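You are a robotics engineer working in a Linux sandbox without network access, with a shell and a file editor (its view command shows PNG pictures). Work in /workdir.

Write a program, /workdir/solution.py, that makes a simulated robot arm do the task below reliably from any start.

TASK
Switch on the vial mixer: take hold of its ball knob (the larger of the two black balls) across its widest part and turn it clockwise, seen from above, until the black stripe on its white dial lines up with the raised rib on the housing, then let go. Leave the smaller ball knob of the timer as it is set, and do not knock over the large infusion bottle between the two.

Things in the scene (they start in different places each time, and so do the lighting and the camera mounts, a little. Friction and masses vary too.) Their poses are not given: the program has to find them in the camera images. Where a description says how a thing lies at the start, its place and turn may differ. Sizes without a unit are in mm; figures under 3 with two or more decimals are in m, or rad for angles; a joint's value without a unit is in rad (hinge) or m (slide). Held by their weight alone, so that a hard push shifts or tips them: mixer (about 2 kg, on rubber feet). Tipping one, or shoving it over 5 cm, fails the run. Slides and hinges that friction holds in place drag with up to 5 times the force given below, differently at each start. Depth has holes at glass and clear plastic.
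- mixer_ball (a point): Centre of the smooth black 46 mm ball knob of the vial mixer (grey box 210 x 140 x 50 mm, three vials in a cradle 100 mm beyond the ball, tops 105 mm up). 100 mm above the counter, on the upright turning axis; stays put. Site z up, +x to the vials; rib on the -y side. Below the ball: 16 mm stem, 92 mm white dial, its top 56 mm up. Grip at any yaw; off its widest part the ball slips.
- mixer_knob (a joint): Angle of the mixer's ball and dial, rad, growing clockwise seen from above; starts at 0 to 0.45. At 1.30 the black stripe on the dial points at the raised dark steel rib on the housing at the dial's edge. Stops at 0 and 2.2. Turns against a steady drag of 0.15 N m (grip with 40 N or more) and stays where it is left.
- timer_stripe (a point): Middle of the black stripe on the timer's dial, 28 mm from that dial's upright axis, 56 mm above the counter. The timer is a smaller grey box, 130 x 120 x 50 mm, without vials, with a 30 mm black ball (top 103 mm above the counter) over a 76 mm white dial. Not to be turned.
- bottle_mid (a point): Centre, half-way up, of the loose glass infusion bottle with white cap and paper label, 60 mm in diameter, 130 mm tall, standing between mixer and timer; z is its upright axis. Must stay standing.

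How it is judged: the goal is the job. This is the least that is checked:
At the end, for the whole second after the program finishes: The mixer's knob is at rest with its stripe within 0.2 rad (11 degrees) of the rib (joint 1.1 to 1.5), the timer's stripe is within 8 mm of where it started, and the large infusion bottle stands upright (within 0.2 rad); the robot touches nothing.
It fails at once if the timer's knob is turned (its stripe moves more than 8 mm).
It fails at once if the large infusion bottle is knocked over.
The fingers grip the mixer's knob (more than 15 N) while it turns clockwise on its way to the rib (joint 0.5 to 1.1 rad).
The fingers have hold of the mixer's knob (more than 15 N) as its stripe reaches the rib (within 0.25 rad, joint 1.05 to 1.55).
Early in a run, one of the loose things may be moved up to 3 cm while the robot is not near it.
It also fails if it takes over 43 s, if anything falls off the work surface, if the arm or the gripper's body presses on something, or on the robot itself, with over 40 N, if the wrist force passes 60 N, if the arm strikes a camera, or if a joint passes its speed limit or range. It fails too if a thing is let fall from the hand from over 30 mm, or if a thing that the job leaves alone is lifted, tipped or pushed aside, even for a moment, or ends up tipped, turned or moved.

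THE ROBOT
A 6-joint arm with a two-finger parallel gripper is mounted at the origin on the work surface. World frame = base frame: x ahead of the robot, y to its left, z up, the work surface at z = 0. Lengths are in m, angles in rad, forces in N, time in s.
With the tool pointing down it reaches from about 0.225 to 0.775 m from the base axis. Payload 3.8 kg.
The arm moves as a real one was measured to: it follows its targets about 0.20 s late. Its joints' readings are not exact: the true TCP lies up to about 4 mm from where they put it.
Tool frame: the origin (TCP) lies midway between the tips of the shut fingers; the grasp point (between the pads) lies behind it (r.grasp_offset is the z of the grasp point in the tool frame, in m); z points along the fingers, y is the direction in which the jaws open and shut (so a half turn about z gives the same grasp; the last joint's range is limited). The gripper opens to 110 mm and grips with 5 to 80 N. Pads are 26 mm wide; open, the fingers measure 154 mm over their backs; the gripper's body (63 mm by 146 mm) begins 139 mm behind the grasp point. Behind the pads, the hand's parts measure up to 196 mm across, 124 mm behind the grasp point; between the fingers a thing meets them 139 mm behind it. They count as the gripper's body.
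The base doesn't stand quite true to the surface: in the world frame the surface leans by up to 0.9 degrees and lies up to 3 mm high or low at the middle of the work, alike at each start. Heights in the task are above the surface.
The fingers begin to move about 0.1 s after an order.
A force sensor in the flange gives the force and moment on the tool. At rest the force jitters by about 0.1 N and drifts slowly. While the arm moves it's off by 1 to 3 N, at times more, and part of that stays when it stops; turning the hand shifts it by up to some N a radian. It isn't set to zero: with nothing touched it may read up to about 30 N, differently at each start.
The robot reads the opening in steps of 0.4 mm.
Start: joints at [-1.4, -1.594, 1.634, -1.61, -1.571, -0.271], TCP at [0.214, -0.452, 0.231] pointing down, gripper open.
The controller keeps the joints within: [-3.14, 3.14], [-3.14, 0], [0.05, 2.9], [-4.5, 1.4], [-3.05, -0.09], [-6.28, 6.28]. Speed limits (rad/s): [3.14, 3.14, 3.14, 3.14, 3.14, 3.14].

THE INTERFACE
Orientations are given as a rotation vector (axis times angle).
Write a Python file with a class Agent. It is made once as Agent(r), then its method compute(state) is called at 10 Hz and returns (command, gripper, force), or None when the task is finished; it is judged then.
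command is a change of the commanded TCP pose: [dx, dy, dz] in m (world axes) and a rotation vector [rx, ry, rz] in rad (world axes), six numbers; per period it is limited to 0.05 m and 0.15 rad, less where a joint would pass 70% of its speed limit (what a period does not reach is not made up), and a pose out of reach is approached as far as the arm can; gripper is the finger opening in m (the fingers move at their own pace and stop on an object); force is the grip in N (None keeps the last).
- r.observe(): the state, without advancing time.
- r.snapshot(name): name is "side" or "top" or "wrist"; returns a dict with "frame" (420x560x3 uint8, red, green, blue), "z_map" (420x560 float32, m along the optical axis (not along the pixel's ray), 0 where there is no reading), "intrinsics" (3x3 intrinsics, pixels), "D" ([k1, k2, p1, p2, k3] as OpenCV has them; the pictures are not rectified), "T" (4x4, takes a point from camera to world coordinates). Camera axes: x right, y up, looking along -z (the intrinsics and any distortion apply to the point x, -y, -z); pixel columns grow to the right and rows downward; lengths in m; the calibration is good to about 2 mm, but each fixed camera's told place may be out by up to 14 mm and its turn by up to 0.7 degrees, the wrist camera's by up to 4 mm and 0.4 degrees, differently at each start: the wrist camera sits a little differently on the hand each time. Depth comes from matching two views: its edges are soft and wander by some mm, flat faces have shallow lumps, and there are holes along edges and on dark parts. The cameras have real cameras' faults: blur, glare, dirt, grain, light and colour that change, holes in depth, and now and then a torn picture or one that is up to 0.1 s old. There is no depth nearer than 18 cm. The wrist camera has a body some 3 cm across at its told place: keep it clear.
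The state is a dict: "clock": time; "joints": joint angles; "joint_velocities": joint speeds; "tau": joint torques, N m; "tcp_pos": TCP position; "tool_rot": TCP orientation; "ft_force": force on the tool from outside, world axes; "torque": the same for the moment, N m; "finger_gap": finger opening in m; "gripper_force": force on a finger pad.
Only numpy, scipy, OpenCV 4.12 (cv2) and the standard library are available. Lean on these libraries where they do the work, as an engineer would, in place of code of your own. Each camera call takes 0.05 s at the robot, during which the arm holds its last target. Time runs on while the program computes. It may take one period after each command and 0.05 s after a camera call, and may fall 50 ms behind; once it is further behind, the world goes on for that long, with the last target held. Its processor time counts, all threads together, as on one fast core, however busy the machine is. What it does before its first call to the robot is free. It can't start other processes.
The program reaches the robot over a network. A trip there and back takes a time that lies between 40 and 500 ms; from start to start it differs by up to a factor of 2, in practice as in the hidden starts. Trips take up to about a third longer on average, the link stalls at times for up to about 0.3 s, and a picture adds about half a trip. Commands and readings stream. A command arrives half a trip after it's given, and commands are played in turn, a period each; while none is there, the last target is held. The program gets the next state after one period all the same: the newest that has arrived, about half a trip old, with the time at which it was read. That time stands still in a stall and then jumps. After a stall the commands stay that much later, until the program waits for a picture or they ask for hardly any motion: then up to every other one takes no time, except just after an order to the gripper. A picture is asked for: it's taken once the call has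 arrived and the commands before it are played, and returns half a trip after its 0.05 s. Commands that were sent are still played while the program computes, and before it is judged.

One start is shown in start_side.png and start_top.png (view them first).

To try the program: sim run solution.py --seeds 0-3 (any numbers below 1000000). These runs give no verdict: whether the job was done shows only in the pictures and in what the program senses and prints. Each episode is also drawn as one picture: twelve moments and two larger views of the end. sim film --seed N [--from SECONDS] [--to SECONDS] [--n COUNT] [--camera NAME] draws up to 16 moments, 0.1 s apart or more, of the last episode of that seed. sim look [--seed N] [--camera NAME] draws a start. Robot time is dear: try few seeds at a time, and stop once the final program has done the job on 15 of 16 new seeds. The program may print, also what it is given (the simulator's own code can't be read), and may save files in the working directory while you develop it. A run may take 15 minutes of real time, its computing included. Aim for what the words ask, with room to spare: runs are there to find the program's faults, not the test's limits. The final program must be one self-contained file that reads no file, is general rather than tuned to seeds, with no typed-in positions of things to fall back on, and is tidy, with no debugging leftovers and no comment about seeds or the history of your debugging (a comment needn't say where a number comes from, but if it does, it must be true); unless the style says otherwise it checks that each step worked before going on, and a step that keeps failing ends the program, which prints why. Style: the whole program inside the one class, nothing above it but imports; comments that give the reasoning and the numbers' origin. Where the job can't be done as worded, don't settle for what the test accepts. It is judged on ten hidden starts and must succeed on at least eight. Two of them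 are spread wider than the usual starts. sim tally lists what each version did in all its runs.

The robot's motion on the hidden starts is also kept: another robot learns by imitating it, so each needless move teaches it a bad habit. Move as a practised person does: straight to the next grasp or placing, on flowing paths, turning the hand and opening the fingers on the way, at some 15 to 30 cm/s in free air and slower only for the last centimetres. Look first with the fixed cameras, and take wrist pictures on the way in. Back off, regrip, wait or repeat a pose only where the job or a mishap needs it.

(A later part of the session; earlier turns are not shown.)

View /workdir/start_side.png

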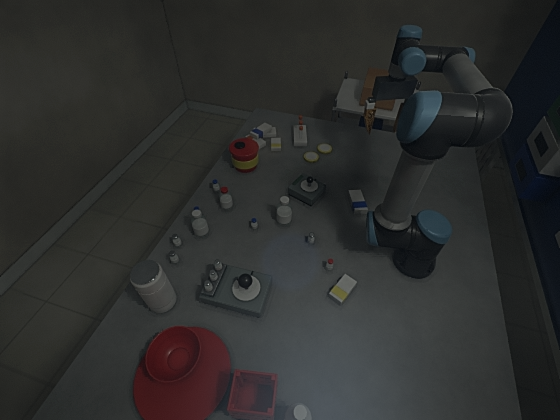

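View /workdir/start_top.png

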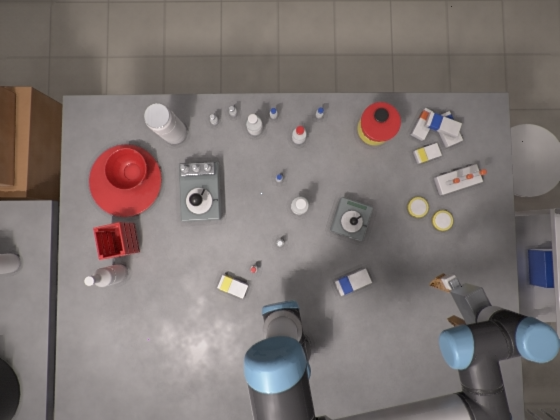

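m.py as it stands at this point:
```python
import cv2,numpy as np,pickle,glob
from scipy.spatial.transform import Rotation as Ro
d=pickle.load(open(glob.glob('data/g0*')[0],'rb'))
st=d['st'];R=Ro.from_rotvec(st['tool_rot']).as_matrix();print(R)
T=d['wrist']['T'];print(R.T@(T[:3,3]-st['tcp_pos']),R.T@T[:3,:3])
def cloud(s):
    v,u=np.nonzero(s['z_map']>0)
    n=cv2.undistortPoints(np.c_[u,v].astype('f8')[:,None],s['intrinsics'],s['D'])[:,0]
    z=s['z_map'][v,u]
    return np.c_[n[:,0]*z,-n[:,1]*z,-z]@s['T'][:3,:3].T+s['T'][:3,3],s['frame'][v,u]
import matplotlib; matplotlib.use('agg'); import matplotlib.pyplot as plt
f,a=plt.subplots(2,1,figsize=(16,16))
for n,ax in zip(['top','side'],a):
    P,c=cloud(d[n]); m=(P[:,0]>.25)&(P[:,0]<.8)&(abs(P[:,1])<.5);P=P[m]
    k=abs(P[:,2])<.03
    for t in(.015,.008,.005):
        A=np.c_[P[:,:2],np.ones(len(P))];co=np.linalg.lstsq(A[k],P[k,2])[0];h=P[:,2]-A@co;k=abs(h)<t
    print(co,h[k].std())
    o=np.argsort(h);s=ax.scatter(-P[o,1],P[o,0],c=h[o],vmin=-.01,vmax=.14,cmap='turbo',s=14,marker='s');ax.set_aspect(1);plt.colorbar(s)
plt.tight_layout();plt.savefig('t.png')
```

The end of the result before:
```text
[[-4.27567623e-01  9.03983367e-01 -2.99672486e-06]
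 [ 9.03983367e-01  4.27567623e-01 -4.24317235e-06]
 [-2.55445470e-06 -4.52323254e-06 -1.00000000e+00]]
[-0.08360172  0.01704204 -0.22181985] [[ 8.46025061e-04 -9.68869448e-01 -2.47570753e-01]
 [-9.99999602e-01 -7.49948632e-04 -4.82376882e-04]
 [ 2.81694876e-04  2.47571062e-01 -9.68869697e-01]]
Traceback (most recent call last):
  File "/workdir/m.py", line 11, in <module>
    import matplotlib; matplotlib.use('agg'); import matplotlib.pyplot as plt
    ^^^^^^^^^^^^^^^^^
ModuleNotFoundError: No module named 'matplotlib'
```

```bash
cd /workdir; sed -i '/matplotlib/,$d' m.py; cat >> m.py <<'E'
out=[]
for n in ['top','side']:
    P,c=cloud(d[n]); m=(P[:,0]>.25)&(P[:,0]<.8)&(abs(P[:,1])<.5);P=P[m]
    k=abs(P[:,2])<.03
    for t in(.015,.008,.005):
        A=np.c_[P[:,:2],np.ones(len(P))];co=np.linalg.lstsq(A[k],P[k,2])[0];h=P[:,2]-A@co;k=abs(h)<t
    print(co,h[k].std())
    im=np.zeros((550,1000,3),'u1');col=cv2.applyColorMap(np.clip((h+.01)/.15*255,0,255).astype('u1')[:,None],cv2.COLORMAP_TURBO)[:,0]
    for i in np.argsort(h): cv2.circle(im,(int((.5-P[i,1])*1000),int((.8-P[i,0])*1000)),2,col[i].tolist(),-1)
    out.append(im)
cv2.imwrite('t.png',np.vstack(out))
E
python3 m.py
```

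View /workdir/t.png

```text
[[-4.27567623e-01  9.03983367e-01 -2.99672486e-06]
 [ 9.03983367e-01  4.27567623e-01 -4.24317235e-06]
 [-2.55445470e-06 -4.52323254e-06 -1.00000000e+00]]
[-0.08360172  0.01704204 -0.22181985] [[ 8.46025061e-04 -9.68869448e-01 -2.47570753e-01]
 [-9.99999602e-01 -7.49948632e-04 -4.82376882e-04]
 [ 2.81694876e-04  2.47571062e-01 -9.68869697e-01]]
[-0.01476501 -0.00321497  0.00962755] 0.0026230905079538433
[-2.19194280e-02  4.07074378e-05 -1.07081591e-03] 0.002053104649910249
```

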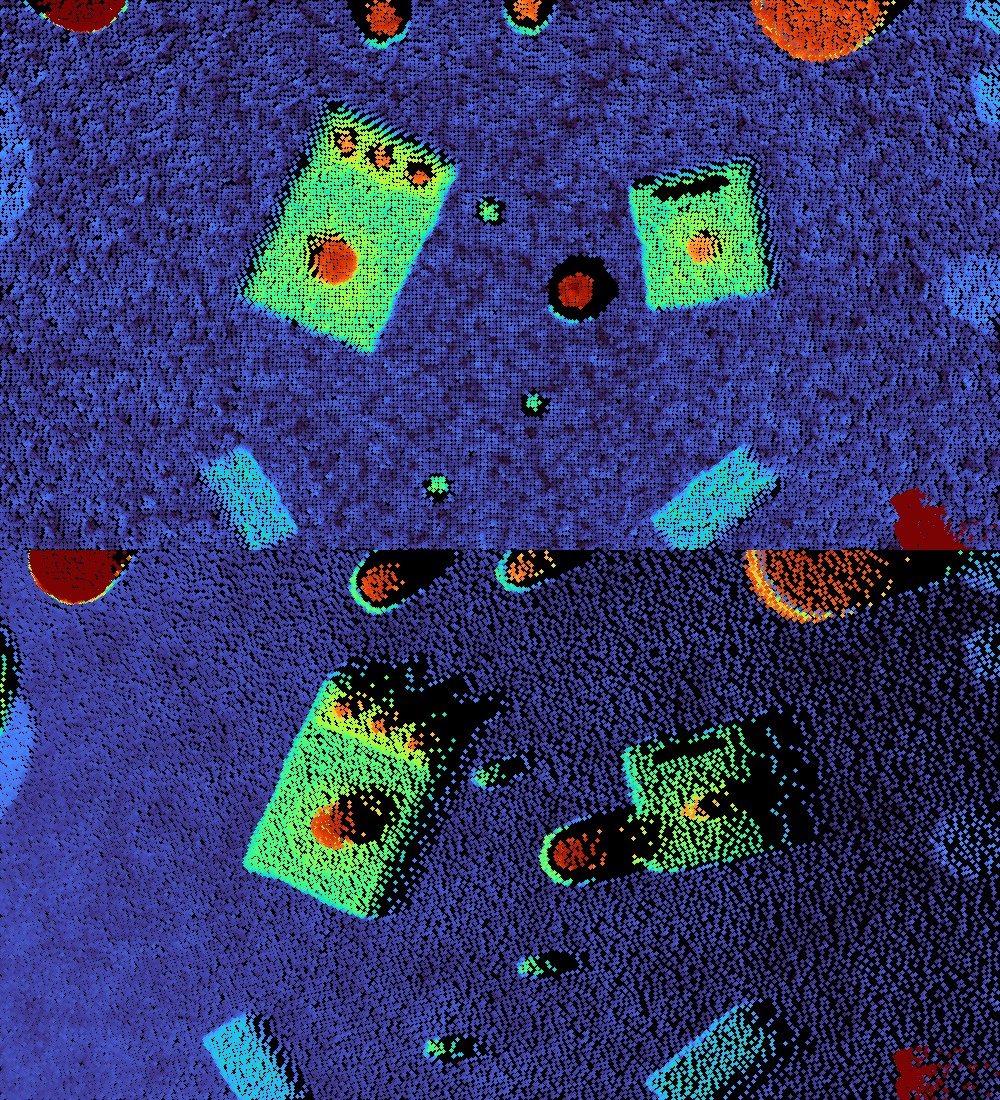

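```bash
cd /workdir; cat > explore.py <<'E'
import numpy as np, cv2, pickle, glob, time
from scipy.spatial.transform import Rotation
from scipy.optimize import least_squares
class Agent:
    def __init__(s,r):
        s.r=r; s.log=[]; s.pics=[]; s.gap=.11; s.force=60; s.g=s.run()
    def compute(s,st):
        s.st=st
        c=next(s.g,None)
        if c is None:
            k=len(glob.glob('data/e*.pkl'))
            fn='data/e%d_%d.pkl'%(k,int(abs(s.log[0][0]['ft_force'][0])*1000));print(fn)
            pickle.dump(dict(log=s.log,pics=s.pics),open(fn,'wb'));return None
        s.log.append((st,s.pos.copy(),s.yaw,s.gap))
        return c,s.gap,s.force
    def snap(s,n):
        p=s.r.snapshot(n);s.pics.append((n,p,s.r.observe(),s.pos.copy(),s.yaw));return p
    def cloud(s,p):
        v,u=np.nonzero(p['z_map']>0)
        n=cv2.undistortPoints(np.c_[u,v].astype('f8')[:,None],p['intrinsics'],p['D'])[:,0]
        z=p['z_map'][v,u]
        return np.c_[n[:,0]*z,-n[:,1]*z,-z]@p['T'][:3,:3].T+p['T'][:3,3]
    def move(s,pos,yaw,T):
        p0,y0=s.pos.copy(),s.yaw;n=int(T*10)
        for i in range(1,n+1):
            t=i/n;k=t*t*(3-2*t);p=p0+k*(pos-p0);y=y0+k*(yaw-y0)
            c=np.r_[p-s.pos,0,0,y-s.yaw];s.pos,s.yaw=p,y;yield c
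    def wait(s,n):
        for i in range(n): yield np.zeros(6)
    def run(s):
        s.pos=s.st['tcp_pos'].copy();R=Rotation.from_rotvec(s.st['tool_rot']).as_matrix();s.yaw=np.arctan2(-R[1,0],-R[0,0])
        P=s.cloud(s.snap('top'));s.snap('side')
        P=P[(P[:,0]>.2)&(P[:,0]<.8)&(abs(P[:,1])<.55)]
        k=abs(P[:,2])<.03;A=np.c_[P[:,:2],np.ones(len(P))]
        for t in(.015,.008,.005):
            co=np.linalg.lstsq(A[k],P[k,2])[0];h=P[:,2]-A@co;k=abs(h)<t
        H=np.zeros((120,220),'f4');np.maximum.at(H,(((P[:,0]-.2)/.005).astype(int),((P[:,1]+.55)/.005).astype(int)),h)
        m=cv2.morphologyEx(((H>.035)&(H<.135)).astype('u1'),cv2.MORPH_CLOSE,np.ones((3,3))).astype('f4')
        g=np.arange(-32,33)*.005;X,Y=np.meshgrid(g,g,indexing='ij');best=(-1e9,)
        for a in np.arange(-3.14,3.14,.1):
            x=X*np.cos(a)+Y*np.sin(a);y=Y*np.cos(a)-X*np.sin(a)
            box=(abs(x-.035)<.105)&(abs(y)<.07);ring=(abs(x-.035)<.12)&(abs(y)<.085)&~box
            sc=cv2.filter2D(m,-1,(box/box.sum()-ring/ring.sum()).astype('f4'))+cv2.filter2D(((H>.095)&(H<.135)).astype('f4'),-1,((np.hypot(x,y)<.018)/40).astype('f4'))
            i=np.unravel_index(sc.argmax(),sc.shape)
            if sc[i]>best[0]:best=(sc[i],.2+(i[0]+.5)*.005,-.55+(i[1]+.5)*.005,a)
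        print(best);_,x,y,a=best
        s.gap=.08
        tgt=np.array([x,y,.175])
        yield from s.move(tgt,a-.5,np.linalg.norm(tgt-s.pos)/.22)
        s.snap('wrist')
        yield from s.wait(4)
        P=s.cloud(s.snap('wrist'))
        Q=P[(np.hypot(P[:,0]-x,P[:,1]-y)<.05)&(P[:,2]>.095)&(P[:,2]<.14)]
        c=least_squares(lambda c:np.linalg.norm(Q-c,axis=1)-.023,np.median(Q,0)-[0,0,.018],loss='cauchy',f_scale=.002).x
        print(c,len(Q))
        yield from s.move(c+[0,0,-.0189],s.yaw,1.0)
        yield from s.wait(5);s.snap('wrist')
        s.gap=.03
        yield from s.wait(15);s.snap('wrist')
        yield from s.move(s.pos,s.yaw-1.0,1.6)
        yield from s.wait(6);s.snap('wrist')
        s.gap=.08
        yield from s.wait(10)
        yield from s.move(s.pos+[0,0,.09],s.yaw,.8)
        yield from s.wait(4);s.snap('wrist')
E
sim run explore.py --seeds 0-1; ls data pics
```

```text
seed 0: ran (14.14 s, 0.2 s of it while the program computed)
  peaks (forces smoothed over 0.04 s; joint_speed as a share of its limit): {'wrist_N': 5.51, 'joint_speed': 0.29}
  printed:
    (np.float32(1.8484409), np.float64(0.5375000000000001), np.float64(0.16249999999999998), np.float64(-0.4399999999999977))
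    [0.5279292  0.16270287 0.10286289] 2368
    data/e1_8836.pkl
seed 1: ran (13.12 s, 0.19 s of it while the program computed)
  peaks (forces smoothed over 0.04 s; joint_speed as a share of its limit): {'wrist_N': 8.0, 'joint_speed': 0.29}
  printed:
    (np.float32(1.7986618), np.float64(0.5525), np.float64(-0.19750000000000006), np.float64(0.7600000000000033))
    [ 0.55832548 -0.21524467  0.10484828] 2216
    data/e0_2590.pkl
seed 0 drawn, picture: /workdir/pics/film_3_0.png
seed 1 drawn, picture: /workdir/pics/film_3_1.png
2 run
data:
e0_2590.pkl
e1_8836.pkl
g0_8836.pkl

pics:
film_3_0.png
film_3_1.png
look_1.png
look_2.png
look_3.png
look_4.png
look_5.png
look_6.png
look_7.png
```

```bash
cd /workdir; cat > m.py <<'E'
import cv2,numpy as np,pickle,glob
from scipy.spatial.transform import Rotation as Ro
np.set_printoptions(precision=4,suppress=True,linewidth=200)
rows=[]
for f in ['data/e1_8836.pkl','data/e0_2590.pkl']:
    d=pickle.load(open(f,'rb'))
    W=[p for p in d['pics'] if p[0]=='wrist']
    ims=[p[1]['frame'][...,::-1] for p in W]
    rows+= [np.hstack(ims[:3]),np.hstack(ims[3:])]
    for n,p,st,pos,yaw in W:
        R=Ro.from_rotvec(st['tool_rot']).as_matrix();T=p['T'];print(st['clock'],R.T@(T[:3,3]-st['tcp_pos']),Ro.from_matrix(R.T@T[:3,:3]).as_rotvec(),st['tcp_pos']-pos,p['intrinsics'].ravel(),p['D'])
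    for st,pos,yaw,gap in d['log'][::2]:
        R=Ro.from_rotvec(st['tool_rot']).as_matrix()
        print('%.2f'%st['clock'],(st['tcp_pos']-pos)*1000,'%.3f %.3f'%(yaw,np.arctan2(-R[1,0],-R[0,0])),(st['ft_force']-d['log'][0][0]['ft_force']).round(1),(st['torque']-d['log'][0][0]['torque']).round(2),gap,'%.4f %.1f'%(st['finger_gap'],st['gripper_force']))
cv2.imwrite('t.png',np.vstack(rows))
E
python3 m.py
```

View /workdir/t.png

View /workdir/pics/film_3_1.png

```text
3.9083 [-0.0859  0.0126 -0.2222] [ 2.0903 -2.0858 -0.2622] [-0.0022 -0.0044  0.0005] [369.3667   0.     276.9333   0.     369.3667 209.6167   0.       0.       1.    ] [0.043 0.    0.    0.    0.   ]
4.5167 [-0.0836  0.017  -0.2218] [ 2.089  -2.0873 -0.2622] [-0. -0.  0.] [369.3667   0.     276.9333   0.     369.3667 209.6167   0.       0.       1.    ] [0.043 0.    0.    0.    0.   ]
6.225 [-0.0836  0.017  -0.2219] [ 2.089  -2.0873 -0.2622] [0. 0. 0.] [369.3667   0.     276.9333   0.     369.3667 209.6167   0.       0.       1.    ] [0.043 0.    0.    0.    0.   ]
7.925 [-0.0836  0.017  -0.2218] [ 2.089  -2.0873 -0.2622] [0.0002 0.0002 0.    ] [369.3667   0.     276.9333   0.     369.3667 209.6167   0.       0.       1.    ] [0.043 0.    0.    0.    0.   ]
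10.375 [-0.0836  0.017  -0.2218] [ 2.0889 -2.0874 -0.2622] [0.0004 0.0002 0.0001] [369.3667   0.     276.9333   0.     369.3667 209.6167   0.       0.       1.    ] [0.043 0.    0.    0.    0.   ]
12.7917 [-0.0836  0.017  -0.2216] [ 2.0889 -2.0873 -0.2622] [ 0.      0.     -0.0001] [369.3667   0.     276.9333   0.     369.3667 209.6167   0.       0.       1.    ] [0.043 0.    0.    0.    0.   ]
0.00 [-0.9888 -1.877   0.1714] -1.128 -1.129 [0. 0. 0.] [0. 0. 0.] 0.08 0.1106 0.0
0.78 [ -8.4539 -16.0912   1.4702] -1.124 -1.129 [-0.4  0.2 -0. ] [-0.02  0.   -0.  ] 0.08 0.1106 0.0
0.98 [-21.0565 -39.9686   3.6193] -1.116 -1.128 [-0.7 -0.8 -0.5] [-0.07  0.05  0.01] 0.08 0.0814 0.0
1.18 [-33.7774 -64.2912   5.8518] -1.104 -1.124 [-0.2 -1.2  0. ] [-0.1   0.06 -0.  ] 0.08 0.0799 0.0
1.39 [-43.7445 -83.7209   7.7095] -1.090 -1.116 [-0.9  0.4 -0.6] [-0.07  0.05 -0.  ] 0.08 0.0799 0.0
1.59 [-51.886  -99.889    9.2705] -1.074 -1.105 [-1.2  0.6  0.7] [-0.06  0.05 -0.01] 0.08 0.0799 0.0
1.77 [ -59.9138 -115.9061   10.7543] -1.057 -1.093 [-1.3  1.2 -0.5] [-0.04  0.04 -0.01] 0.08 0.0799 0.0
1.98 [ -63.9031 -124.3334   11.4823] -1.039 -1.077 [-0.9 -1.7  0. ] [-0.01  0.05  0.01] 0.08 0.0799 0.0
2.17 [ -65.7314 -128.523    11.7812] -1.021 -1.060 [-2.7 -0.2  0.1] [-0.01  0.04  0.01] 0.08 0.0799 0.0
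2.39 [ -62.878  -123.5806   11.2279] -1.003 -1.041 [-1.7 -1.3 -1.1] [0.02 0.04 0.02] 0.08 0.0799 0.0
2.58 [ -63.1065 -124.1077   11.3522] -0.986 -1.024 [-2.1 -0.5  0.6] [0.02 0.02 0.02] 0.08 0.0799 0.0
2.79 [ -56.1276 -110.5978   10.2392] -0.971 -1.005 [-0.6  0.6 -1.5] [0.07 0.03 0.01] 0.08 0.0799 0.0
2.98 [-50.6996 -99.8078   9.3691] -0.958 -0.989 [-1.4 -1.4  0.7] [0.07 0.02 0.  ] 0.08 0.0799 0.0
3.18 [-41.8314 -82.2381   7.8209] -0.949 -0.973 [-1.8 -0.6 -0.9] [0.08 0.02 0.  ] 0.08 0.0799 0.0
3.38 [-30.7335 -60.3302   5.7856] -0.942 -0.960 [-1.9 -0.  -1. ] [0.12 0.01 0.01] 0.08 0.0799 0.0
3.58 [-18.0039 -35.3579   3.4081] -0.940 -0.951 [-1.3 -0.3 -0.4] [0.12 0.02 0.01] 0.08 0.0799 0.0
4.02 [-0.8295 -1.5743  0.1158] -0.940 -0.940 [-2.4  0.8  0. ] [0.09 0.04 0.01] 0.08 0.0799 0.0
4.21 [-0.1243 -0.2248  0.0101] -0.940 -0.940 [-1.9 -0.  -0.1] [0.06 0.05 0.03] 0.08 0.0799 0.0
4.62 [ 0.9962 -0.0206  9.4707] -0.940 -0.940 [-2.2 -0.1 -0.3] [0.06 0.07 0.02] 0.08 0.0799 0.0
4.81 [ 3.3306 -0.0665 31.1166] -0.940 -0.940 [-2.2 -0.5  0.2] [0.06 0.06 0.01] 0.08 0.0799 0.0
5.02 [ 5.187  -0.0929 47.5382] -0.940 -0.940 [-1.4 -0.4  0.6] [0.08 0.05 0.  ] 0.08 0.0799 0.0
5.21 [ 5.5224 -0.0881 49.7739] -0.940 -0.940 [-1.5 -1.  -0.2] [0.06 0.07 0.01] 0.08 0.0799 0.0
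5.42 [ 3.7081 -0.0575 32.6604] -0.940 -0.940 [-2.3  0.9 -1.3] [0.06 0.05 0.  ] 0.08 0.0799 0.0
5.62 [ 1.2837 -0.0194 11.4406] -0.940 -0.940 [-2.4  0.7  0.1] [0.06 0.08 0.  ] 0.08 0.0799 0.0
5.81 [ 0.2067 -0.0065  2.1702] -0.940 -0.940 [-1.5  0.7 -0.1] [ 0.08  0.06 -0.01] 0.08 0.0799 0.0
6.01 [0.0145 0.0024 0.2879] -0.940 -0.940 [-1.8  0.5  0.3] [0.07 0.06 0.  ] 0.03 0.0799 0.0
6.42 [0.0011 0.0017 0.0032] -0.940 -0.940 [-1.8  0.3 -0.3] [0.08 0.05 0.02] 0.03 0.0799 0.0
6.62 [0.1554 0.17   0.0462] -0.940 -0.940 [-0.1  1.9 -0.6] [ 0.49 -0.49  0.11] 0.03 0.0414 60.0
6.83 [0.1589 0.1684 0.0452] -0.940 -0.940 [ 0.5  2.  -0.6] [ 0.48 -0.5   0.11] 0.03 0.0414 60.0
7.03 [0.1589 0.1684 0.0452] -0.940 -0.940 [ 0.5  2.  -0.9] [ 0.47 -0.51  0.11] 0.03 0.0414 60.0
7.23 [0.1589 0.1684 0.0452] -0.940 -0.940 [ 0.4  2.  -0.6] [ 0.46 -0.49  0.12] 0.03 0.0414 60.0
7.42 [0.1589 0.1684 0.0452] -0.940 -0.940 [ 0.2  2.  -1. ] [ 0.47 -0.5   0.11] 0.03 0.0414 60.0
7.62 [0.1589 0.1684 0.0452] -0.940 -0.940 [ 0.2  2.  -1.1] [ 0.47 -0.49  0.11] 0.03 0.0414 60.0
8.04 [0.1589 0.1684 0.0452] -0.983 -0.940 [ 0.1  2.1 -0.8] [ 0.47 -0.49  0.1 ] 0.03 0.0414 60.0
8.22 [0.1634 0.1774 0.0476] -1.096 -0.946 [ 0.4  1.7 -0.3] [ 0.45 -0.55  0.54] 0.03 0.0414 60.0
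8.43 [0.2067 0.212  0.0547] -1.256 -1.000 [ 1.   1.1 -1.1] [ 0.46 -0.8   0.76] 0.03 0.0414 60.0
8.62 [0.2934 0.2642 0.062 ] -1.440 -1.105 [ 3.8  0.8 -2.8] [ 0.61 -1.22  0.76] 0.03 0.0414 60.0
8.83 [0.2523 0.31   0.0545] -1.624 -1.266 [ 4.2  2.1 -2.4] [ 0.62 -1.08  0.74] 0.03 0.0414 60.0
9.03 [0.2653 0.3148 0.0645] -1.784 -1.446 [ 5.9  0.3 -0.1] [ 0.54 -1.17  0.73] 0.03 0.0414 60.0
9.24 [0.2934 0.2975 0.0696] -1.897 -1.630 [ 7.4  0.4 -2.5] [ 0.43 -1.31  0.73] 0.03 0.0414 60.0
9.44 [0.3234 0.2576 0.0768] -1.940 -1.780 [ 8.1 -0.5 -1. ] [ 0.27 -1.43  0.72] 0.03 0.0414 60.0
9.64 [0.3421 0.2275 0.0752] -1.940 -1.886 [10.3 -2.8 -2.1] [ 0.14 -1.52  0.71] 0.03 0.0414 60.0
9.83 [0.3589 0.2032 0.0788] -1.940 -1.928 [ 9.6 -2.5 -2.2] [ 0.07 -1.59  0.72] 0.03 0.0414 60.0
10.04 [0.368  0.2037 0.0791] -1.940 -1.938 [ 9.4 -2.5 -2.2] [ 0.07 -1.59  0.7 ] 0.03 0.0414 60.0
10.47 [0.3723 0.1999 0.0803] -1.940 -1.939 [10.  -2.3 -2. ] [ 0.07 -1.6   0.73] 0.08 0.0414 60.0
10.68 [ 0.0075  0.0319 -0.0134] -1.940 -1.940 [ 5.9 -4.1  0.5] [-0.35 -0.16 -0.04] 0.08 0.0670 0.0
10.88 [0.0052 0.0019 0.0044] -1.940 -1.940 [ 6.1 -4.   0.4] [-0.34 -0.18 -0.04] 0.08 0.0799 0.0
11.07 [0.0052 0.0019 0.0044] -1.940 -1.940 [ 6.  -3.8  0.3] [-0.35 -0.17 -0.05] 0.08 0.0799 0.0
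11.28 [0.0052 0.0019 0.0044] -1.940 -1.940 [ 5.7 -4.   0.2] [-0.35 -0.16 -0.04] 0.08 0.0799 0.0
11.47 [  0.0052   0.0019 -14.0581] -1.940 -1.940 [ 5.7 -4.   0.2] [-0.34 -0.17 -0.04] 0.08 0.0799 0.0
11.68 [ -0.1103  -0.0108 -43.37  ] -1.940 -1.940 [ 5.7 -4.8 -0.5] [-0.36 -0.16 -0.05] 0.08 0.0799 0.0
11.88 [ -0.0147  -0.0056 -59.2988] -1.940 -1.940 [ 5.  -5.  -1.5] [-0.33 -0.18 -0.03] 0.08 0.0799 0.0
12.08 [  0.3505   0.0206 -43.541 ] -1.940 -1.940 [ 6.5 -3.7 -0.8] [-0.33 -0.16 -0.06] 0.08 0.0799 0.0
12.28 [  0.443    0.032  -15.5652] -1.940 -1.940 [ 5.9 -3.5 -0.3] [-0.36 -0.18 -0.04] 0.08 0.0799 0.0
12.47 [ 0.241   0.0211 -3.115 ] -1.940 -1.940 [ 5.5 -3.   0.1] [-0.35 -0.15 -0.04] 0.08 0.0799 0.0
2.75 [-0.0677  0.0044 -0.2243] [ 2.1471 -2.0208 -0.2538] [-0.0044 -0.0034  0.0008] [369.3667   0.     276.9333   0.     369.3667 209.6167   0.       0.       1.    ] [0.043 0.    0.    0.    0.   ]
3.3833 [-0.0836  0.017  -0.2218] [ 2.089  -2.0872 -0.2622] [-0. -0.  0.] [369.3667   0.     276.9333   0.     369.3667 209.6167   0.       0.       1.    ] [0.043 0.    0.    0.    0.   ]
5.125 [-0.0836  0.017  -0.2219] [ 2.0889 -2.0872 -0.2621] [0. 0. 0.] [369.3667   0.     276.9333   0.     369.3667 209.6167   0.       0.       1.    ] [0.043 0.    0.    0.    0.   ]
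6.875 [-0.0836  0.017  -0.2218] [ 2.089  -2.0873 -0.2622] [ 0.     -0.0004  0.    ] [369.3667   0.     276.9333   0.     369.3667 209.6167   0.       0.       1.    ] [0.043 0.    0.    0.    0.   ]
9.3 [-0.0836  0.017  -0.2218] [ 2.0889 -2.0874 -0.2622] [0.0002 0.0004 0.    ] [369.3667   0.     276.9333   0.     369.3667 209.6167   0.       0.       1.    ] [0.043 0.    0.    0.    0.   ]
11.7583 [-0.0836  0.017  -0.2216] [ 2.089  -2.0873 -0.2621] [ 0.     -0.     -0.0001] [369.3667   0.     276.9333   0.     369.3667 209.6167   0.       0.       1.    ] [0.043 0.    0.    0.    0.   ]
0.00 [-2.716  -2.0407  0.4499] -1.118 -1.129 [0. 0. 0.] [0. 0. 0.] 0.08 0.1106 0.0
0.78 [-22.6172 -17.0001   3.7495] -1.036 -1.129 [-0.2 -0.   0. ] [-0.01  0.01  0.01] 0.08 0.1106 0.0
0.99 [-53.2802 -40.09     8.7957] -0.891 -1.109 [-0.7 -0.7  0.2] [-0.09  0.1  -0.  ] 0.08 0.0818 0.0
1.20 [-79.6339 -60.204   13.1981] -0.702 -1.029 [-0.6 -0.1 -0.5] [-0.07  0.09  0.02] 0.08 0.0799 0.0
1.39 [-99.2918 -75.5263  16.5189] -0.489 -0.898 [ 1.8  1.3 -0.4] [-0.06  0.04  0.03] 0.08 0.0799 0.0
1.60 [-105.9922  -81.168    17.7369] -0.271 -0.709 [-0.   4.5 -2.1] [ 0.02 -0.06  0.07] 0.08 0.0799 0.0
1.79 [-108.4093  -83.2867   18.1525] -0.068 -0.516 [-0.5  4.6  1.1] [ 0.02 -0.07  0.12] 0.08 0.0799 0.0
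1.99 [-97.6821 -75.3586  16.4646] 0.101 -0.302 [ 1.7  4.7 -0.3] [ 0.08 -0.12  0.13] 0.08 0.0799 0.0
2.19 [-76.6179 -59.2855  13.0206] 0.217 -0.099 [ 4.4  8.2 -1.1] [ 0.14 -0.18  0.14] 0.08 0.0799 0.0
2.39 [-45.3924 -35.2841   7.7947] 0.260 0.072 [3.3 7.5 1.4] [ 0.18 -0.23  0.14] 0.08 0.0799 0.0
2.83 [-2.0092 -1.5262  0.3046] 0.260 0.252 [2.  7.9 0.1] [ 0.19 -0.17  0.14] 0.08 0.0799 0.0
3.05 [-0.2321 -0.1615  0.0185] 0.260 0.259 [1.5 7.4 0.1] [ 0.16 -0.13  0.14] 0.08 0.0799 0.0
3.48 [-0.6067  1.8479  9.2637] 0.260 0.260 [1.5 7.8 0.2] [ 0.15 -0.13  0.14] 0.08 0.0799 0.0
3.68 [-1.9644  6.0176 30.5873] 0.260 0.260 [1.4 7.7 0. ] [ 0.15 -0.12  0.15] 0.08 0.0799 0.0
3.87 [-3.0591  9.6844 49.0835] 0.260 0.260 [1.3 8.  0.1] [ 0.17 -0.12  0.14] 0.08 0.0799 0.0
4.08 [-3.0224  9.7791 49.7379] 0.260 0.260 [1.7 7.7 0.7] [ 0.15 -0.14  0.14] 0.08 0.0799 0.0
4.27 [-2.1492  7.0687 36.0986] 0.260 0.260 [2.7 7.4 0.6] [ 0.14 -0.12  0.12] 0.08 0.0799 0.0
4.48 [-0.7664  2.481  12.6317] 0.260 0.260 [1.8 7.9 0.4] [ 0.12 -0.14  0.15] 0.08 0.0799 0.0
4.68 [-0.2186  0.5044  2.2471] 0.260 0.260 [ 2.2  7.7 -0.2] [ 0.13 -0.14  0.13] 0.08 0.0799 0.0
4.88 [-0.0399  0.0716  0.2995] 0.260 0.260 [1.9 7.7 0.3] [ 0.15 -0.12  0.13] 0.03 0.0799 0.0
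5.36 [0.0001 0.0024 0.005 ] 0.260 0.260 [1.9 8.  0.6] [ 0.15 -0.12  0.16] 0.03 0.0799 0.0
5.55 [-0.0035 -0.3935  0.0281] 0.260 0.260 [ 2.6  4.6 -0.2] [-0.78 -0.3   0.02] 0.03 0.0414 60.0
5.74 [ 0.001  -0.4     0.0337] 0.260 0.260 [ 2.5  4.8 -0.7] [-0.71 -0.31  0.06] 0.03 0.0414 60.0
5.95 [-0.0016 -0.4067  0.0337] 0.260 0.260 [ 2.5  4.9 -0.8] [-0.7  -0.3   0.05] 0.03 0.0414 60.0
6.16 [ 0.001  -0.4     0.0337] 0.260 0.260 [ 3.   4.6 -0.7] [-0.71 -0.31  0.04] 0.03 0.0414 60.0
6.36 [-0.0016 -0.4067  0.0337] 0.260 0.260 [ 2.8  4.9 -0.7] [-0.7  -0.31  0.05] 0.03 0.0414 60.0
6.55 [-0.0016 -0.4067  0.0337] 0.260 0.260 [ 2.7  4.8 -0.6] [-0.71 -0.3   0.04] 0.03 0.0414 60.0
6.98 [ 0.001  -0.4     0.0337] 0.217 0.260 [ 2.5  4.7 -0.9] [-0.71 -0.31  0.04] 0.03 0.0414 60.0
7.16 [-0.0013 -0.4034  0.0337] 0.104 0.257 [ 2.4  5.  -1. ] [-0.74 -0.29  0.23] 0.03 0.0414 60.0
7.38 [-0.0049 -0.3637  0.0315] -0.056 0.209 [ 1.9  4.3 -0.3] [-0.68 -0.24  0.5 ] 0.03 0.0414 60.0
7.58 [-0.0089 -0.2926  0.0303] -0.240 0.102 [ 2.   4.6 -0.2] [-0.54 -0.17  0.47] 0.03 0.0414 60.0
7.78 [-0.0023 -0.1737  0.0281] -0.424 -0.046 [2.  3.6 0.7] [-0.3  -0.14  0.47] 0.03 0.0414 60.0
7.98 [ 0.0238 -0.0362  0.0257] -0.584 -0.223 [2.3 4.8 1.2] [-0.04 -0.14  0.45] 0.03 0.0414 60.0
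8.18 [0.0687 0.1118 0.02  ] -0.697 -0.403 [ 3.1  4.8 -0. ] [ 0.21 -0.21  0.45] 0.03 0.0414 60.0
8.38 [0.1295 0.2322 0.0188] -0.740 -0.562 [2.9 4.7 1.3] [ 0.42 -0.34  0.43] 0.03 0.0414 60.0
8.59 [0.1864 0.322  0.0212] -0.740 -0.680 [ 3.3  5.  -0.1] [ 0.54 -0.48  0.41] 0.03 0.0414 60.0
8.79 [0.2079 0.354  0.0154] -0.740 -0.728 [3.7 4.8 0.1] [ 0.59 -0.52  0.38] 0.03 0.0414 60.0
8.98 [0.2185 0.3652 0.0166] -0.740 -0.738 [3.2 4.7 0.2] [ 0.6  -0.53  0.39] 0.03 0.0414 60.0
9.43 [0.2233 0.362  0.0222] -0.740 -0.739 [3.2 4.6 0.2] [ 0.59 -0.53  0.38] 0.08 0.0414 60.0
9.62 [0.038 0.093 0.005] -0.740 -0.740 [1.5 2.1 0.4] [ 0.   -0.06  0.06] 0.08 0.0614 0.0
9.82 [ 0.0027  0.0006 -0.0008] -0.740 -0.740 [1.6 2.1 0.3] [ 0.01 -0.06  0.06] 0.08 0.0795 0.0
10.02 [-0.0007  0.0029 -0.002 ] -0.740 -0.740 [1.6 2.2 0.1] [ 0.03 -0.07  0.05] 0.08 0.0799 0.0
10.21 [ 0.0027  0.0006 -0.0008] -0.740 -0.740 [1.4 2.2 0.5] [ 0.01 -0.07  0.05] 0.08 0.0799 0.0
10.42 [  0.0027   0.0006 -14.0633] -0.740 -0.740 [1.8 2.4 0.2] [ 0.02 -0.07  0.06] 0.08 0.0799 0.0
10.62 [ -0.0795   0.0562 -43.6147] -0.740 -0.740 [ 2.4  2.1 -1.1] [-0.   -0.09  0.05] 0.08 0.0799 0.0
10.82 [ -0.0429   0.023  -60.9447] -0.740 -0.740 [ 0.6  3.1 -1.2] [ 0.01 -0.08  0.06] 0.08 0.0799 0.0
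11.01 [  0.2292  -0.1522 -48.671 ] -0.740 -0.740 [ 0.9  1.4 -0.6] [ 0.   -0.08  0.07] 0.08 0.0799 0.0
11.22 [  0.3523  -0.2269 -18.434 ] -0.740 -0.740 [1.7 2.7 0.8] [ 0.01 -0.07  0.06] 0.08 0.0799 0.0
11.42 [ 0.2097 -0.1307 -3.3625] -0.740 -0.740 [ 2.   2.1 -0.4] [ 0.01 -0.09  0.06] 0.08 0.0799 0.0
```

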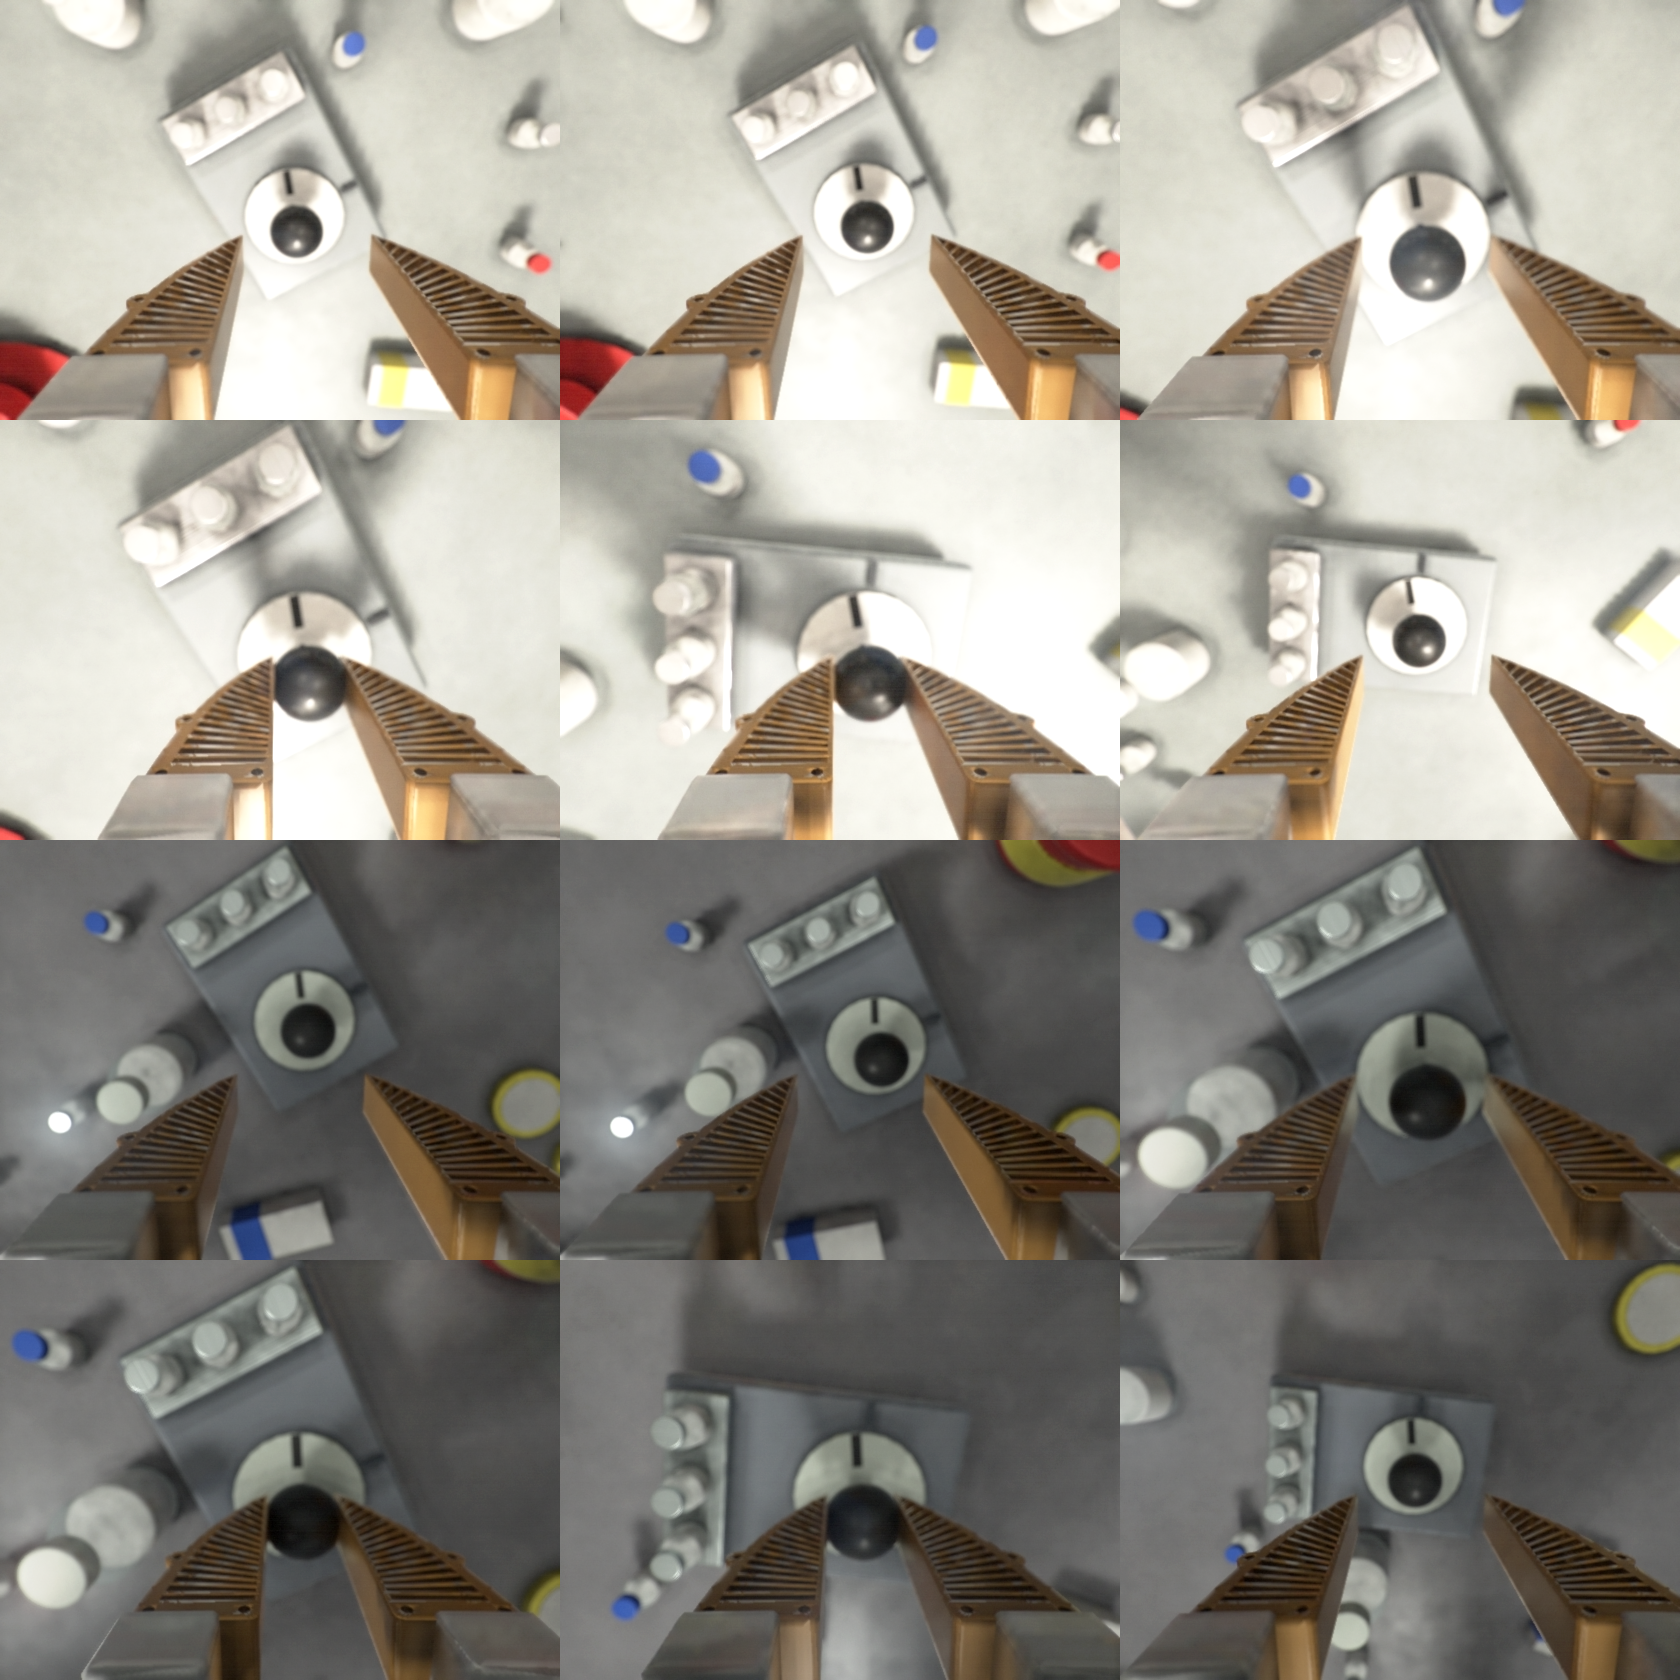

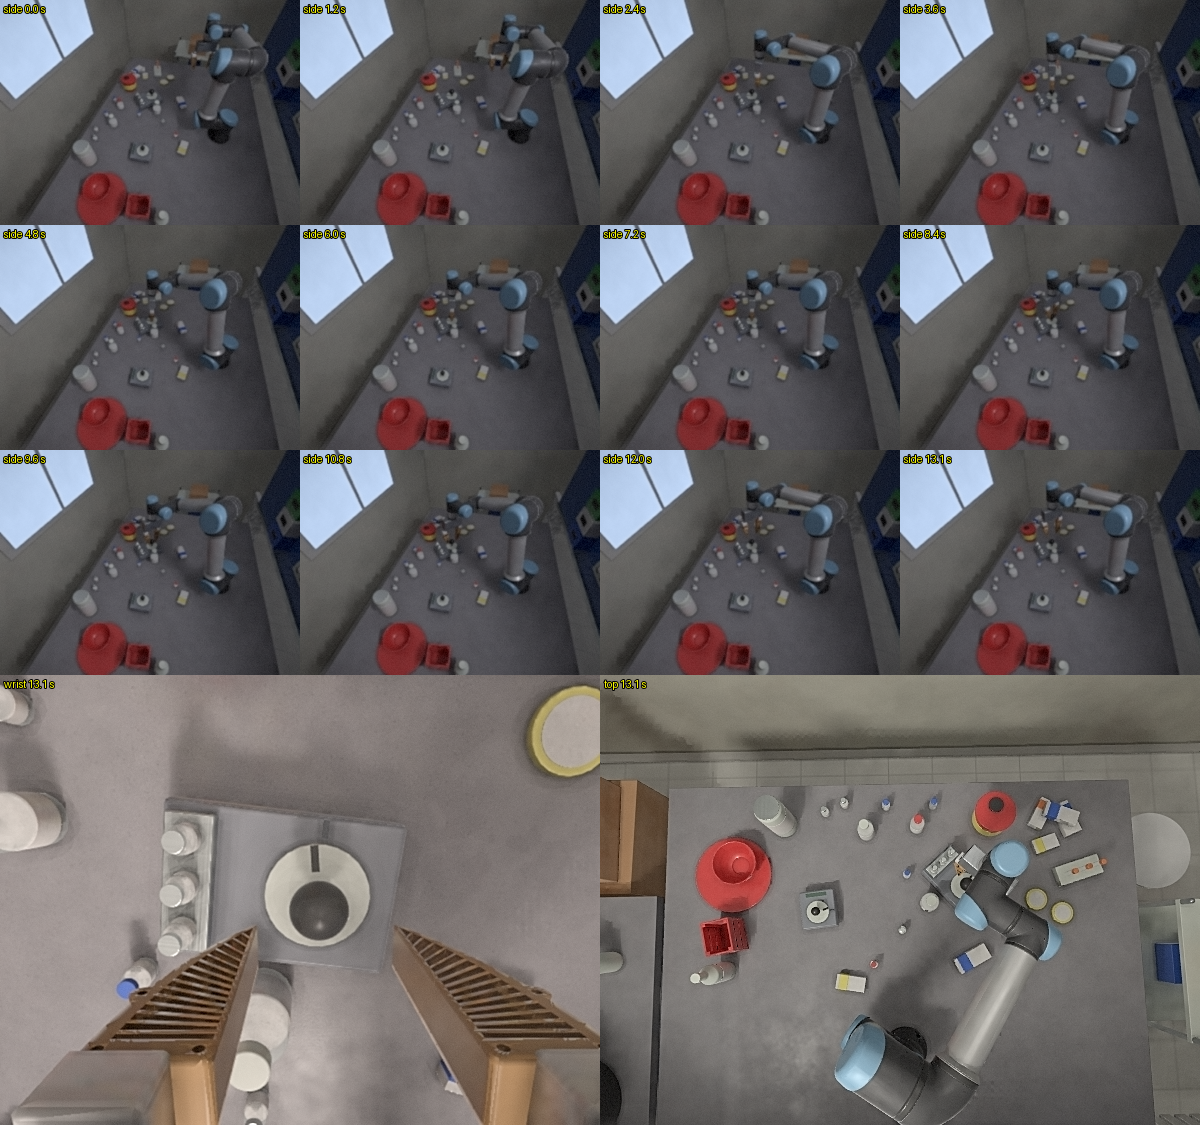

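```bash
cd /workdir; cat > m.py <<'E'
import cv2,numpy as np,pickle,glob
from scipy.spatial.transform import Rotation as Ro
np.set_printoptions(precision=4,suppress=True,linewidth=200)
rows=[]
for f in ['data/e1_8836.pkl','data/e0_2590.pkl']:
    d=pickle.load(open(f,'rb'))
    W=[p for p in d['pics'] if p[0]=='wrist']
    n,p,st,pos,yaw=W[1]
    R=Ro.from_rotvec(st['tool_rot']).as_matrix();T=p['T']
    im=p['frame'][150:330,190:430]
    big=cv2.resize(im[...,::-1],None,fx=3,fy=3,interpolation=cv2.INTER_CUBIC)
    for x in(-.013,0,.013):
      for y in (-.04,.04):
        for z in (0,-.02,-.04):
          c=T[:3,:3].T@(R@[x,y,z]+st['tcp_pos']-T[:3,3])*[1,-1,-1]
          u=cv2.projectPoints(c[None],np.zeros(3),np.zeros(3),p['intrinsics'],p['D'])[0].ravel()
          cv2.circle(big,(int((u[0]-190+.5)*3),int((u[1]-150+.5)*3)),2,(0,255,0),-1)
    f=im.astype('f4');o=(f[...,0]-f[...,2])/(f[...,0]+f[...,2]+10)
    o=cv2.resize(cv2.applyColorMap(np.clip((o+.1)*400,0,255).astype('u1'),cv2.COLORMAP_TURBO),None,fx=3,fy=3,interpolation=0)
    z=p['z_map'][150:330,190:430];c=cv2.applyColorMap(np.clip((z-.18)/.24*255,0,255).astype('u1'),cv2.COLORMAP_TURBO);c[z==0]=0
    rows.append(np.hstack([big,o,cv2.resize(c,None,fx=3,fy=3,interpolation=0)]))
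cv2.imwrite('t.png',np.vstack(rows))
E
python3 m.py
```

View /workdir/t.png

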